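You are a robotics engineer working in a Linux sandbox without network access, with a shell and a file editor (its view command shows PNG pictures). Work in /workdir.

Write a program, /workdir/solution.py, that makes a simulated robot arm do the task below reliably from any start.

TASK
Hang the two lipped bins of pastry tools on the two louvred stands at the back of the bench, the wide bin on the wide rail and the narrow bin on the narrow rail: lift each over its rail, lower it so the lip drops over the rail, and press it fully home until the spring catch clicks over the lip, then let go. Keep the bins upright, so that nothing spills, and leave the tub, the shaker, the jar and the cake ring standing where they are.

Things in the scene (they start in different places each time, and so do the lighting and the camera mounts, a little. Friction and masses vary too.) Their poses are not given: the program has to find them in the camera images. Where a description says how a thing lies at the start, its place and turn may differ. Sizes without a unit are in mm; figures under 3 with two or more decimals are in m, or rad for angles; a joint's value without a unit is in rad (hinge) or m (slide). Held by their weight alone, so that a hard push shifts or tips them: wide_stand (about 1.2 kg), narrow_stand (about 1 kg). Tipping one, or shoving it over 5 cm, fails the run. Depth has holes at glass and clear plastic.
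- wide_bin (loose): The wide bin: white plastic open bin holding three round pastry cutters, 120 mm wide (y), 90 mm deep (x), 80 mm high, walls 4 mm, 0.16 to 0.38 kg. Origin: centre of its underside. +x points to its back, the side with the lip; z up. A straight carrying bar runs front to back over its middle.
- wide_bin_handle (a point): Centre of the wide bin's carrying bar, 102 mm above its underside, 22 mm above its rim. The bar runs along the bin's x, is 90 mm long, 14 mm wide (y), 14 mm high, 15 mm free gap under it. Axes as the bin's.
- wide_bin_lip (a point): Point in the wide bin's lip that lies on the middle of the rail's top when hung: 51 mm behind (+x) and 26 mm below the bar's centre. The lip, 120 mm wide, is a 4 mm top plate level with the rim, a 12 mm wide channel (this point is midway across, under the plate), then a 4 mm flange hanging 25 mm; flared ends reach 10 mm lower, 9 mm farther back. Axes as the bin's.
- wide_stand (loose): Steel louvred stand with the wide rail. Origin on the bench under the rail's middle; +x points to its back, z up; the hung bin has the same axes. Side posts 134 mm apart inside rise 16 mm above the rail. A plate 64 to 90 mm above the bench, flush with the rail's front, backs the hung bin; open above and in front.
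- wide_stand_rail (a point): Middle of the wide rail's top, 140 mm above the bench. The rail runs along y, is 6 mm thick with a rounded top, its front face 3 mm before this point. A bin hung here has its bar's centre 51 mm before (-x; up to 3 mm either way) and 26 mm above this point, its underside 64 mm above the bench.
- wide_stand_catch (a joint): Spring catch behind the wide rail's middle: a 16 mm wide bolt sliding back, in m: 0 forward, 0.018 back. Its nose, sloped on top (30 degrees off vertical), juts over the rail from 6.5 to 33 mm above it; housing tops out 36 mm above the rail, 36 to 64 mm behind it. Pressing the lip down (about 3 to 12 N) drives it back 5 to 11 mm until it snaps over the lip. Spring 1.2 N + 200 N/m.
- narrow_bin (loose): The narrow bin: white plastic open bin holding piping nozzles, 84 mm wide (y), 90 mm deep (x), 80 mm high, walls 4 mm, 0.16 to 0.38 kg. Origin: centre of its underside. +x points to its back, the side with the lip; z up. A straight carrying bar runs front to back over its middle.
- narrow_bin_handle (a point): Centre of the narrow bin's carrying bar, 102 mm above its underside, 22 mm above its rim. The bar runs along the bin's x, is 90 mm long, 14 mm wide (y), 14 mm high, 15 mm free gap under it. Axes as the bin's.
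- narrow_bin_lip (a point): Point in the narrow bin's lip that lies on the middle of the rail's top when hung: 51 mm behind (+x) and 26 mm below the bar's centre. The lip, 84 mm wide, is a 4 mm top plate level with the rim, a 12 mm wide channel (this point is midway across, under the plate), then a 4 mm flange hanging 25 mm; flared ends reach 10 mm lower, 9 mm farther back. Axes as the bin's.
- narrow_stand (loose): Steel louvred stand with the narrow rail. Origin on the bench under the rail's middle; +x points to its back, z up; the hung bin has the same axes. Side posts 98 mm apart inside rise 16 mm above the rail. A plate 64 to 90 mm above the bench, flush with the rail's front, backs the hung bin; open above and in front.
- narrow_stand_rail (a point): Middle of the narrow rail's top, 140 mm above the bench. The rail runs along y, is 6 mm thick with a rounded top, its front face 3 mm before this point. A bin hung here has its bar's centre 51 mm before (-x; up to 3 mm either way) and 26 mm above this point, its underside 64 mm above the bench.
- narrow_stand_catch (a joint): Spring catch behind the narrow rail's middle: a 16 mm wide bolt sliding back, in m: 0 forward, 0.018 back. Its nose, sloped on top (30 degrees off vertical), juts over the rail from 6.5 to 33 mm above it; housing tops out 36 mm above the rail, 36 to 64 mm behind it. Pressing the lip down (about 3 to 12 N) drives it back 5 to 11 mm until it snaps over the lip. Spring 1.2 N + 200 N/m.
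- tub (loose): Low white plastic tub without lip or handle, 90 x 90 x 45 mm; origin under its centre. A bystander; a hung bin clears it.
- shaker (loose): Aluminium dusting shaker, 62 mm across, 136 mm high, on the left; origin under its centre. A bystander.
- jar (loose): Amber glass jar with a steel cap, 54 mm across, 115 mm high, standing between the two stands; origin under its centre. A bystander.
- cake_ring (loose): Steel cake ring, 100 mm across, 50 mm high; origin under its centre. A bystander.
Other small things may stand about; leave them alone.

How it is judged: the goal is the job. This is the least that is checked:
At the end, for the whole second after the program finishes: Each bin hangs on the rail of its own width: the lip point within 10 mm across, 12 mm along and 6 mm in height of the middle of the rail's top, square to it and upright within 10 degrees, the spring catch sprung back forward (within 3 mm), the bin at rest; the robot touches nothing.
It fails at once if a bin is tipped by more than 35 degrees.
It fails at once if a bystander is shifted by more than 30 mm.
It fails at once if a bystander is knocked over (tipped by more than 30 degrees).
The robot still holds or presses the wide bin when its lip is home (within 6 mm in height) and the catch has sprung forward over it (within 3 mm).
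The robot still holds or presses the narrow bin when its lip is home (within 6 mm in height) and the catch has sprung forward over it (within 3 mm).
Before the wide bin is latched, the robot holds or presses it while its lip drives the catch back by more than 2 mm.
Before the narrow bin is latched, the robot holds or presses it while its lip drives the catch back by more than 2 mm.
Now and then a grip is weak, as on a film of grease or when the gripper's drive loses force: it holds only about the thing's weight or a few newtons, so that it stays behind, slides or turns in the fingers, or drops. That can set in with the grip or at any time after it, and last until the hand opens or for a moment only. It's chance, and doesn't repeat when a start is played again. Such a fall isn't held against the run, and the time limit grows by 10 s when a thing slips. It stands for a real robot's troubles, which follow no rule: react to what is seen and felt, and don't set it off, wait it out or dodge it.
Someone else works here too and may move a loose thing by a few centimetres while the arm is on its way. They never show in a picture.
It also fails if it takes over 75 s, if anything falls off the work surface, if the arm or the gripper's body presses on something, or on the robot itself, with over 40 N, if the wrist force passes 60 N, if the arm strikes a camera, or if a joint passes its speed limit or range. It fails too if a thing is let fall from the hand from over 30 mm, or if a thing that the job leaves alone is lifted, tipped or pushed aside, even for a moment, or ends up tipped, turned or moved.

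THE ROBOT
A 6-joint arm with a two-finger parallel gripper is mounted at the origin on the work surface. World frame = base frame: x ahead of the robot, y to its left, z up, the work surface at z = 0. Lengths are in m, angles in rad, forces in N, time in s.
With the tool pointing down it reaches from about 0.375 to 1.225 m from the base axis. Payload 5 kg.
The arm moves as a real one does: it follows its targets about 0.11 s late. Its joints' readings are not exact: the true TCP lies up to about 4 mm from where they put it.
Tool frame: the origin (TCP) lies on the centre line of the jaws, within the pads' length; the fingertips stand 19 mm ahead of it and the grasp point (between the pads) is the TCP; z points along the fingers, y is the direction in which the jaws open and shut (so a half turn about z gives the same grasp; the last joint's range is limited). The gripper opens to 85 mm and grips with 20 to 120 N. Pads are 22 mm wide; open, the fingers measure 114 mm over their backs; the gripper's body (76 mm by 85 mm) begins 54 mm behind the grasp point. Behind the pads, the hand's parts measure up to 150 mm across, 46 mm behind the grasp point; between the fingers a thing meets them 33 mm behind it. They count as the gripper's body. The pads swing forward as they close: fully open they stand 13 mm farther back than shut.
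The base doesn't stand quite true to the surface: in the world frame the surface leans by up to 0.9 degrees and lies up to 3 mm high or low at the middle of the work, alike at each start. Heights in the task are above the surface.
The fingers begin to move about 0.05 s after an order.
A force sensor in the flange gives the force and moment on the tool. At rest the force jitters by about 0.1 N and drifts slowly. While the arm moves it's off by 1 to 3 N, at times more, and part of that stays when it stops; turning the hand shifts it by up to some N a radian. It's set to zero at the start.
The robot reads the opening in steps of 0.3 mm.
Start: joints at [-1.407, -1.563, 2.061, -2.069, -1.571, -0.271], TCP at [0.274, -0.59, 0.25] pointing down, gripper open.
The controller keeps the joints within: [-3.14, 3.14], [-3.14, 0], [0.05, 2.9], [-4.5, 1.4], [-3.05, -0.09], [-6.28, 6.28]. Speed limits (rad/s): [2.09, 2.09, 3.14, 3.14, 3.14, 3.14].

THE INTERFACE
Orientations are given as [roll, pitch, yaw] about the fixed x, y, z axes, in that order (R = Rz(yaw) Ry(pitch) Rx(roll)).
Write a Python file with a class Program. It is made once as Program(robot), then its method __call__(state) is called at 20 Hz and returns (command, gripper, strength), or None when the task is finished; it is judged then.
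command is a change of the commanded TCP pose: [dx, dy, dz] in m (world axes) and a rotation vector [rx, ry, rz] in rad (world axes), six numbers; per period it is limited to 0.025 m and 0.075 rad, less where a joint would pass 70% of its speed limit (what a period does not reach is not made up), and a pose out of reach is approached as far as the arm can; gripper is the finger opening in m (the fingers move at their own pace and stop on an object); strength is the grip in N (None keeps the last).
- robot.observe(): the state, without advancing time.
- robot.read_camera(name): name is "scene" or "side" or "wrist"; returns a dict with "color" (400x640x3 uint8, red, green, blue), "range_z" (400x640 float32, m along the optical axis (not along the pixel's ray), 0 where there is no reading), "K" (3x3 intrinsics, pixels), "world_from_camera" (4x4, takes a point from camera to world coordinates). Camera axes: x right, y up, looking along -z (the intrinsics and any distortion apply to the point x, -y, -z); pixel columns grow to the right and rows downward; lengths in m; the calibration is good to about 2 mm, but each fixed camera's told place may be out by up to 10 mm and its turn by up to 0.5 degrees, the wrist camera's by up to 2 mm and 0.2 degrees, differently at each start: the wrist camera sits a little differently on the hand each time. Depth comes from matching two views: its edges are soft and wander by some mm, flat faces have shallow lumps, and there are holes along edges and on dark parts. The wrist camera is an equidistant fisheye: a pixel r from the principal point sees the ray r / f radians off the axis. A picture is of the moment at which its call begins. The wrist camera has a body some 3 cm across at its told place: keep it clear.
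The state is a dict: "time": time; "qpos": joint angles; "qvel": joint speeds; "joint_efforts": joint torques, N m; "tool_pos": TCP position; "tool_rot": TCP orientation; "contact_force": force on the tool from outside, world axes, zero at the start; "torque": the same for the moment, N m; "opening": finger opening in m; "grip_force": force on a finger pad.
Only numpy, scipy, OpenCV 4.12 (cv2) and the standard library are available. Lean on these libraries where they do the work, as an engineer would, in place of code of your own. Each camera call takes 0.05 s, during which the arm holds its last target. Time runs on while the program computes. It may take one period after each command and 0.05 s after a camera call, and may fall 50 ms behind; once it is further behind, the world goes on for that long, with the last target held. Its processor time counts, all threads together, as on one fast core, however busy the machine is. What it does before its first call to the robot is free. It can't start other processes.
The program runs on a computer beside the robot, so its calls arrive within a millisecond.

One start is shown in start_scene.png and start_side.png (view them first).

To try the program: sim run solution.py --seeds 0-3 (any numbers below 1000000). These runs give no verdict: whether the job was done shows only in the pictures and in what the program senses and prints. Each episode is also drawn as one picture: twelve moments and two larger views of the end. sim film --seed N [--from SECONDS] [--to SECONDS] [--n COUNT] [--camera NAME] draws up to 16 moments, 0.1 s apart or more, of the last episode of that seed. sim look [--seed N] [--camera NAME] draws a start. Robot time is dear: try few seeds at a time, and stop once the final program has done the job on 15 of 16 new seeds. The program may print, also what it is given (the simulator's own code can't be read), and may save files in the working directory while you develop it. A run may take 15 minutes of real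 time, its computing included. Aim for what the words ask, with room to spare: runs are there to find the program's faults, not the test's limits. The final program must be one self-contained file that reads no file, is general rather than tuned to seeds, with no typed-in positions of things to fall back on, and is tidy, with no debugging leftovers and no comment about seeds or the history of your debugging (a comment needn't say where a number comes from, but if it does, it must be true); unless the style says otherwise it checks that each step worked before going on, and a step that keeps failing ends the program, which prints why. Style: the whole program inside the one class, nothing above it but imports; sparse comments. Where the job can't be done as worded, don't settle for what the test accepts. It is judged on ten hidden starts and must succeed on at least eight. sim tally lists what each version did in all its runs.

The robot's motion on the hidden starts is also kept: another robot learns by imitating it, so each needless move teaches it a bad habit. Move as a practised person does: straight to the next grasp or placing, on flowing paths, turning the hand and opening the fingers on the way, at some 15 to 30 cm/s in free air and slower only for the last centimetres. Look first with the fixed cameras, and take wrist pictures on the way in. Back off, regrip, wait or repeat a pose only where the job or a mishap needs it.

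View /workdir/start_scene.png

View /workdir/start_side.png

```bash
cd /workdir; ls -la; sim --help; sim run --help; sim look --help; nproc; python3 -c "import scipy,numpy,cv2;print(scipy.__version__,numpy.__version__)"; python3 -c "import matplotlib"
```

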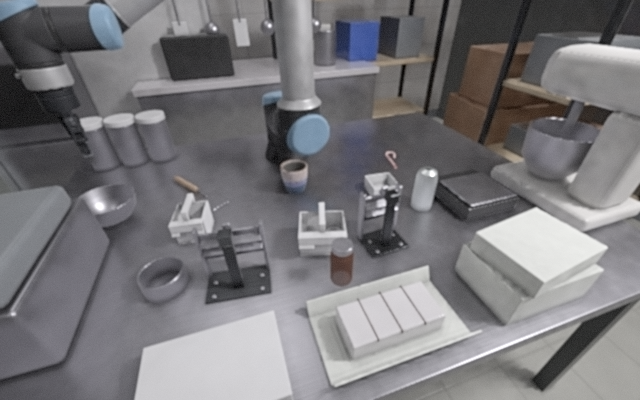

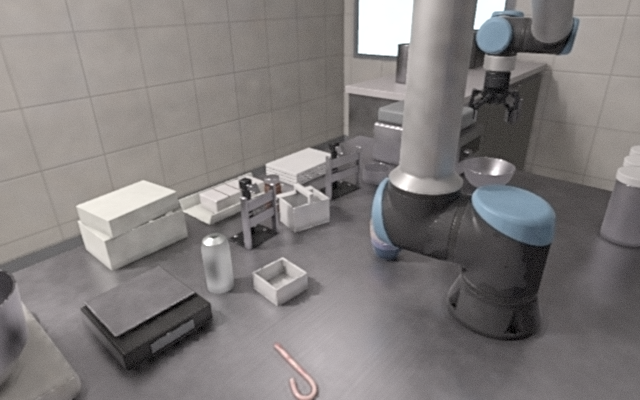

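```text
total 688
drwxr-xr-x  3 agent agent   4096 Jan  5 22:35 .
drwxr-xr-x 23 root  root    4096 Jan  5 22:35 ..
drwxr-xr-x  2 agent agent   4096 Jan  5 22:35 pics
-rw-r--r--  1 agent agent 341803 Jan  1  1970 start_scene.png
-rw-r--r--  1 agent agent 345319 Jan  1  1970 start_side.png
usage: sim [-h] {run,look,film,tally} ...

positional arguments:
  {run,look,film,tally}

options:
  -h, --help            show this help message and exit
usage: sim run [-h] [--seeds SEEDS] [--film] program

positional arguments:
  program

options:
  -h, --help     show this help message and exit
  --seeds SEEDS
  --film
usage: sim look [-h] [--seed SEED] [--camera CAMERA]

options:
  -h, --help       show this help message and exit
  --seed SEED
  --camera CAMERA
4
1.16.1 2.3.5
Traceback (most recent call last):
  File "<string>", line 1, in <module>
    import matplotlib
ModuleNotFoundError: No module named 'matplotlib'
```

```bash
cd /workdir; mkdir -p data; cat > grab.py <<'E'
import numpy as np, pickle, time, os
class Program:
    def __init__(s, robot):
        s.r=robot
        d={'state':robot.observe()}
        for n in ['scene','side','wrist']:
            d[n]=[robot.read_camera(n) for _ in range(2)]
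        f='/workdir/data/g_%d.pkl'%time.time_ns()
        pickle.dump(d,open(f,'wb')); print(f); print(d['state'])
        for n in ['scene','side','wrist']: print(n,{k:v for k,v in d[n][0].items() if k not in('color','range_z')})
    def __call__(s,st): return None
E
time sim run grab.py --seeds 0-5; ls pics data
```

```text
seed 0: ran (1.6 s)
  peaks (forces smoothed over 0.04 s; joint_speed as a share of its limit): {'wrist_N': 0.03, 'joint_speed': 0.0}
  printed:
    /workdir/data/g_1799188595282061931.pkl
    {'time': 0.0, 'qpos': array([-1.40700557, -1.56330291,  2.06121046, -2.06879801, -1.57080064,
           -0.27101427]), 'qvel': array([ 6.77792507e-04, -6.63303398e-05, -3.90570735e-04, -1.77462708e-04,
           -9.21562302e-05, -1.05593765e-04]), 'joint_efforts': array([ 5.34436839e-01, -4.20058780e+01, -4.14980310e+01, -4.13710390e+00,
            2.12218667e-02,  2.17473224e-03]), 'tool_pos': array([ 0.27379259, -0.58953603,  0.25034123]), 'tool_rot': array([ 3.14156330e+00, -8.95468005e-05, -1.13599130e+00]), 'contact_force': array([0., 0., 0.]), 'torque': array([-3.11766288e-05, -4.38665128e-04,  2.65353098e-04]), 'grip_force': 0.0, 'opening': 0.085408}
    scene {'K': array([[289.6121657 ,   0.        , 320.80854642],
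           [  0.        , 289.6121657 , 201.20328833],
           [  0.        ,   0.        ,   1.        ]]), 'world_from_camera': array([[ 0.26188308, -0.5513774 ,  0.79208599,  1.16583658],
           [ 0.96508808,  0.14560566, -0.21772456, -0.22300777],
           [ 0.0047162 ,  0.82145113,  0.57025942,  0.568934  ],
           [ 0.        ,  0.        ,  0.        ,  1.        ]])}
    side {'K': array([[417.38032799,   0.        , 317.90851384],
           [  0.        , 417.38032799, 193.3919306 ],
           [  0.        ,   0.        ,   1.        ]]), 'world_from_camera': array([[-0.7391768 ,  0.2940782 , -0.60591721, -0.20783402],
           [-0.67349019, -0.31559354,  0.66843974,  0.77744144],
           [ 0.00535   ,  0.90217445,  0.4313382 ,  0.62629243],
           [ 0.        ,  0.        ,  0.        ,  1.        ]])}
    wrist {'K': array([[309.70691629,   0.        , 318.31816757],
           [  0.        , 309.70691629, 204.8875329 ],
           [  0.        ,   0.        ,   1.        ]]), 'world_from_camera': array([[-9.06671187e-01,  4.05780656e-01,  1.15279739e-01,
             3.21497925e-01],
           [-4.21837975e-01, -8.72343781e-01, -2.47121531e-01,
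            -6.45872015e-01],
           [ 2.86426365e-04, -2.72687344e-01,  9.62102661e-01,
             3.74584446e-01],
           [ 0.00000000e+00,  0.00000000e+00,  0.00000000e+00,
             1.00000000e+00]])}
seed 1: ran (1.6 s)
  peaks (forces smoothed over 0.04 s; joint_speed as a share of its limit): {'wrist_N': 0.03, 'joint_speed': 0.0}
  printed:
    /workdir/data/g_1799188595382342303.pkl
    {'time': 0.0, 'qpos': array([-1.40699886, -1.56329677,  2.06120111, -2.06880469, -1.57079874,
           -0.27099653]), 'qvel': array([ 0.00015909,  0.00029932, -0.00027994,  0.0001035 ,  0.00135124,
            0.00054889]), 'joint_efforts': array([ 5.35611555e-01, -4.20129815e+01, -4.14953499e+01, -4.13629942e+00,
            2.72079576e-02,  5.05246496e-03]), 'tool_pos': array([ 0.27379824, -0.58954133,  0.250344  ]), 'tool_rot': array([ 3.14156248e+00, -9.95758231e-05, -1.13600233e+00]), 'contact_force': array([0., 0., 0.]), 'torque': array([0.00508438, 0.00338939, 0.00191585]), 'grip_force': 0.0, 'opening': 0.085408}
    scene {'K': array([[289.6121657 ,   0.        , 320.80854642],
           [  0.        , 289.6121657 , 201.20328833],
           [  0.        ,   0.        ,   1.        ]]), 'world_from_camera': array([[ 0.25793887, -0.58420112,  0.76953011,  1.15167046],
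           [ 0.96600426,  0.17029796, -0.19451062, -0.20109197],
           [-0.01741609,  0.79354121,  0.60826724,  0.56574056],
           [ 0.        ,  0.        ,  0.        ,  1.        ]])}
    side {'K': array([[417.38032799,   0.        , 317.90851384],
           [  0.        , 417.38032799, 193.3919306 ],
           [  0.        ,   0.        ,   1.        ]]), 'world_from_camera': array([[-0.7514233 ,  0.28629067, -0.59447513, -0.19129919],
           [-0.65975142, -0.31296963,  0.68321159,  0.77445971],
           [ 0.00954444,  0.90558692,  0.42405335,  0.6223577 ],
           [ 0.        ,  0.        ,  0.        ,  1.        ]])}
    wrist {'K': array([[309.70691629,   0.        , 318.31816757],
           [  0.        , 309.70691629, 204.8875329 ],
           [  0.        ,   0.        ,   1.        ]]), 'world_from_camera': array([[-9.06671187e-01,  4.05780656e-01,  1.15279739e-01,
             3.21496622e-01],
           [-4.21837975e-01, -8.72343781e-01, -2.47121531e-01,
            -6.45872457e-01],
           [ 2.86426365e-04, -2.72687344e-01,  9.62102661e-01,
             3.74584112e-01],
           [ 0.00000000e+00,  0.00000000e+00,  0.00000000e+00,
             1.00000000e+00]])}
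seed 2: ran (1.6 s)
  peaks (forces smoothed over 0.04 s; joint_speed as a share of its limit): {'wrist_N': 0.03, 'joint_speed': 0.0}
  printed:
    /workdir/data/g_1799188595412320634.pkl
    {'time': 0.0, 'qpos': array([-1.40698984, -1.56329654,  2.06120542, -2.06879864, -1.57080604,
           -0.27099115]), 'qvel': array([ 6.55469899e-05, -1.68998228e-04,  8.37586163e-04,  4.05353860e-04,
            9.87787656e-04, -6.57140309e-04]), 'joint_efforts': array([ 5.34456299e-01, -4.20177565e+01, -4.14982427e+01, -4.13721189e+00,
            2.17134051e-02, -3.89422305e-03]), 'tool_pos': array([ 0.27380097, -0.58953527,  0.25034045]), 'tool_rot': array([ 3.14155829e+00, -8.74165441e-05, -1.13599869e+00]), 'contact_force': array([0., 0., 0.]), 'torque': array([-7.80509750e-05,  7.38649081e-04,  5.57010436e-04]), 'grip_force': 0.0, 'opening': 0.085408}
    scene {'K': array([[289.6121657 ,   0.        , 320.80854642],
           [  0.        , 289.6121657 , 201.20328833],
           [  0.        ,   0.        ,   1.        ]]), 'world_from_camera': array([[ 0.26033055, -0.55786443,  0.78804523,  1.13694288],
           [ 0.9654135 ,  0.13830227, -0.22101867, -0.19354864],
           [ 0.01431001,  0.81832741,  0.57457416,  0.5599035 ],
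           [ 0.        ,  0.        ,  0.        ,  1.        ]])}
    side {'K': array([[417.38032799,   0.        , 317.90851384],
           [  0.        , 417.38032799, 193.3919306 ],
           [  0.        ,   0.        ,   1.        ]]), 'world_from_camera': array([[-0.73057924,  0.29934189, -0.61371688, -0.20506484],
           [-0.68239313, -0.2880021 ,  0.67185892,  0.78783572],
           [ 0.02436377,  0.90964236,  0.41467721,  0.63138409],
           [ 0.        ,  0.        ,  0.        ,  1.        ]])}
    wrist {'K': array([[309.70691629,   0.        , 318.31816757],
           [  0.        , 309.70691629, 204.8875329 ],
           [  0.        ,   0.        ,   1.        ]]), 'world_from_camera': array([[-9.06671187e-01,  4.05780656e-01,  1.15279739e-01,
             3.21499895e-01],
           [-4.21837975e-01, -8.72343781e-01, -2.47121531e-01,
            -6.45872519e-01],
           [ 2.86426365e-04, -2.72687344e-01,  9.62102661e-01,
             3.74581529e-01],
           [ 0.00000000e+00,  0.00000000e+00,  0.00000000e+00,
             1.00000000e+00]])}
seed 3: ran (1.6 s)
  peaks (forces smoothed over 0.04 s; joint_speed as a share of its limit): {'wrist_N': 0.03, 'joint_speed': 0.0}
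  printed:
    /workdir/data/g_1799188595343954535.pkl
    {'time': 0.0, 'qpos': array([-1.40699634, -1.56329774,  2.06119872, -2.0687994 , -1.57078971,
           -0.27100006]), 'qvel': array([-5.79817694e-05,  5.41871847e-04,  4.42679065e-04,  5.54667414e-04,
            3.85103136e-04, -4.80992348e-04]), 'joint_efforts': array([ 5.29922374e-01, -4.20257791e+01, -4.14994631e+01, -4.13113445e+00,
            2.42696726e-02, -7.68950311e-04]), 'tool_pos': array([ 0.27380211, -0.58954004,  0.25034546]), 'tool_rot': array([ 3.14157169e+00, -1.00136447e-04, -1.13599628e+00]), 'contact_force': array([0., 0., 0.]), 'torque': array([-0.00400265,  0.00062692,  0.00305132]), 'grip_force': 0.0, 'opening': 0.085408}
    scene {'K': array([[289.6121657 ,   0.        , 320.80854642],
           [  0.        , 289.6121657 , 201.20328833],
           [  0.        ,   0.        ,   1.        ]]), 'world_from_camera': array([[ 0.23303104, -0.54996609,  0.8020186 ,  1.15541947],
           [ 0.97242941,  0.13925174, -0.18705613, -0.1920693 ],
           [-0.00880796,  0.82349636,  0.56725317,  0.55952225],
           [ 0.        ,  0.        ,  0.        ,  1.        ]])}
    side {'K': array([[417.38032799,   0.        , 317.90851384],
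           [  0.        , 417.38032799, 193.3919306 ],
           [  0.        ,   0.        ,   1.        ]]), 'world_from_camera': array([[-0.73962857,  0.30682389, -0.5990064 , -0.19130614],
           [-0.67255411, -0.30401811,  0.67471769,  0.79117681],
           [ 0.02491072,  0.9019047 ,  0.43121615,  0.62228539],
           [ 0.        ,  0.        ,  0.        ,  1.        ]])}
    wrist {'K': array([[309.70691629,   0.        , 318.31816757],
           [  0.        , 309.70691629, 204.8875329 ],
           [  0.        ,   0.        ,   1.        ]]), 'world_from_camera': array([[-9.06671187e-01,  4.05780656e-01,  1.15279739e-01,
             3.21498657e-01],
           [-4.21837975e-01, -8.72343781e-01, -2.47121531e-01,
            -6.45871805e-01],
           [ 2.86426365e-04, -2.72687344e-01,  9.62102661e-01,
             3.74584523e-01],
           [ 0.00000000e+00,  0.00000000e+00,  0.00000000e+00,
             1.00000000e+00]])}
seed 4: ran (1.6 s)
  peaks (forces smoothed over 0.04 s; joint_speed as a share of its limit): {'wrist_N': 0.03, 'joint_speed': 0.0}
  printed:
    /workdir/data/g_1799188599804773926.pkl
    {'time': 0.0, 'qpos': array([-1.40699728, -1.56329648,  2.06120353, -2.06879402, -1.57079734,
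           -0.27100052]), 'qvel': array([ 2.20722950e-04,  3.44716545e-04,  1.47237483e-04, -2.00098399e-04,
            1.87079377e-04,  7.28325525e-05]), 'joint_efforts': array([ 5.33511578e-01, -4.20219596e+01, -4.14994873e+01, -4.13506368e+00,
            1.68688320e-02, -2.95646263e-03]), 'tool_pos': array([ 0.27379887, -0.58953671,  0.25034104]), 'tool_rot': array([ 3.14156741e+00, -8.70708550e-05, -1.13599676e+00]), 'contact_force': array([0., 0., 0.]), 'torque': array([ 0.00071004, -0.00132801,  0.00621443]), 'grip_force': 0.0, 'opening': 0.085408}
    scene {'K': array([[289.6121657 ,   0.        , 320.80854642],
           [  0.        , 289.6121657 , 201.20328833],
           [  0.        ,   0.        ,   1.        ]]), 'world_from_camera': array([[ 0.21881556, -0.51484971,  0.8288845 ,  1.17997475],
           [ 0.97569207,  0.10497257, -0.19236879, -0.20409294],
           [ 0.01203088,  0.85082932,  0.52530441,  0.55857198],
           [ 0.        ,  0.        ,  0.        ,  1.        ]])}
    side {'K': array([[417.38032799,   0.        , 317.90851384],
           [  0.        , 417.38032799, 193.3919306 ],
           [  0.        ,   0.        ,   1.        ]]), 'world_from_camera': array([[-0.73467257,  0.28791874, -0.61429555, -0.21391711],
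           [-0.67841094, -0.31692253,  0.66281121,  0.78316953],
           [-0.00384833,  0.90369403,  0.42816151,  0.62258276],
           [ 0.        ,  0.        ,  0.        ,  1.        ]])}
    wrist {'K': array([[309.70691629,   0.        , 318.31816757],
           [  0.        , 309.70691629, 204.8875329 ],
           [  0.        ,   0.        ,   1.        ]]), 'world_from_camera': array([[-9.06671187e-01,  4.05780656e-01,  1.15279739e-01,
             3.21494900e-01],
           [-4.21837975e-01, -8.72343781e-01, -2.47121531e-01,
            -6.45872809e-01],
           [ 2.86426365e-04, -2.72687344e-01,  9.62102661e-01,
             3.74584340e-01],
           [ 0.00000000e+00,  0.00000000e+00,  0.00000000e+00,
             1.00000000e+00]])}
seed 5: ran (1.6 s)
  peaks (forces smoothed over 0.04 s; joint_speed as a share of its limit): {'wrist_N': 0.03, 'joint_speed': 0.0}
  printed:
    /workdir/data/g_1799188599754431080.pkl
    {'time': 0.0, 'qpos': array([-1.40699584, -1.56330359,  2.06120178, -2.06880963, -1.57079607,
           -0.27100895]), 'qvel': array([ 5.06524744e-04,  9.58725539e-04, -5.09921954e-06, -5.34764189e-04,
            7.64462660e-04, -1.17387436e-04]), 'joint_efforts': array([ 5.34047407e-01, -4.20318880e+01, -4.15049132e+01, -4.13256690e+00,
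            1.54149124e-02,  2.52988562e-03]), 'tool_pos': array([ 0.27380082, -0.58954088,  0.25034845]), 'tool_rot': array([ 3.14156209e+00, -1.10978309e-04, -1.13598689e+00]), 'contact_force': array([0., 0., 0.]), 'torque': array([-0.00598071, -0.00210348, -0.00051024]), 'grip_force': 0.0, 'opening': 0.085408}
    scene {'K': array([[289.6121657 ,   0.        , 320.80854642],
           [  0.        , 289.6121657 , 201.20328833],
           [  0.        ,   0.        ,   1.        ]]), 'world_from_camera': array([[ 0.2351407 , -0.53933344,  0.8085965 ,  1.17984791],
           [ 0.97193581,  0.13650378, -0.19159199, -0.20086212],
           [-0.00704451,  0.83095497,  0.55629508,  0.5632176 ],
           [ 0.        ,  0.        ,  0.        ,  1.        ]])}
    side {'K': array([[417.38032799,   0.        , 317.90851384],
           [  0.        , 417.38032799, 193.3919306 ],
           [  0.        ,   0.        ,   1.        ]]), 'world_from_camera': array([[-0.74623118,  0.28491797, -0.60163176, -0.20409001],
           [-0.66564237, -0.32982148,  0.66943113,  0.77358907],
           [-0.00769811,  0.90002197,  0.43577654,  0.64311131],
           [ 0.        ,  0.        ,  0.        ,  1.        ]])}
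    wrist {'K': array([[309.70691629,   0.        , 318.31816757],
           [  0.        , 309.70691629, 204.8875329 ],
           [  0.        ,   0.        ,   1.        ]]), 'world_from_camera': array([[-9.06671187e-01,  4.05780656e-01,  1.15279739e-01,
             3.21500902e-01],
           [-4.21837975e-01, -8.72343781e-01, -2.47121531e-01,
            -6.45872131e-01],
           [ 2.86426365e-04, -2.72687344e-01,  9.62102661e-01,
             3.74581918e-01],
           [ 0.00000000e+00,  0.00000000e+00,  0.00000000e+00,
             1.00000000e+00]])}
6 run
data:
g_1799188595282061931.pkl
g_1799188595343954535.pkl
g_1799188595382342303.pkl
g_1799188595412320634.pkl
g_1799188599754431080.pkl
g_1799188599804773926.pkl

pics:

real	0m10.542s
user	0m0.028s
sys	0m0.004s
```

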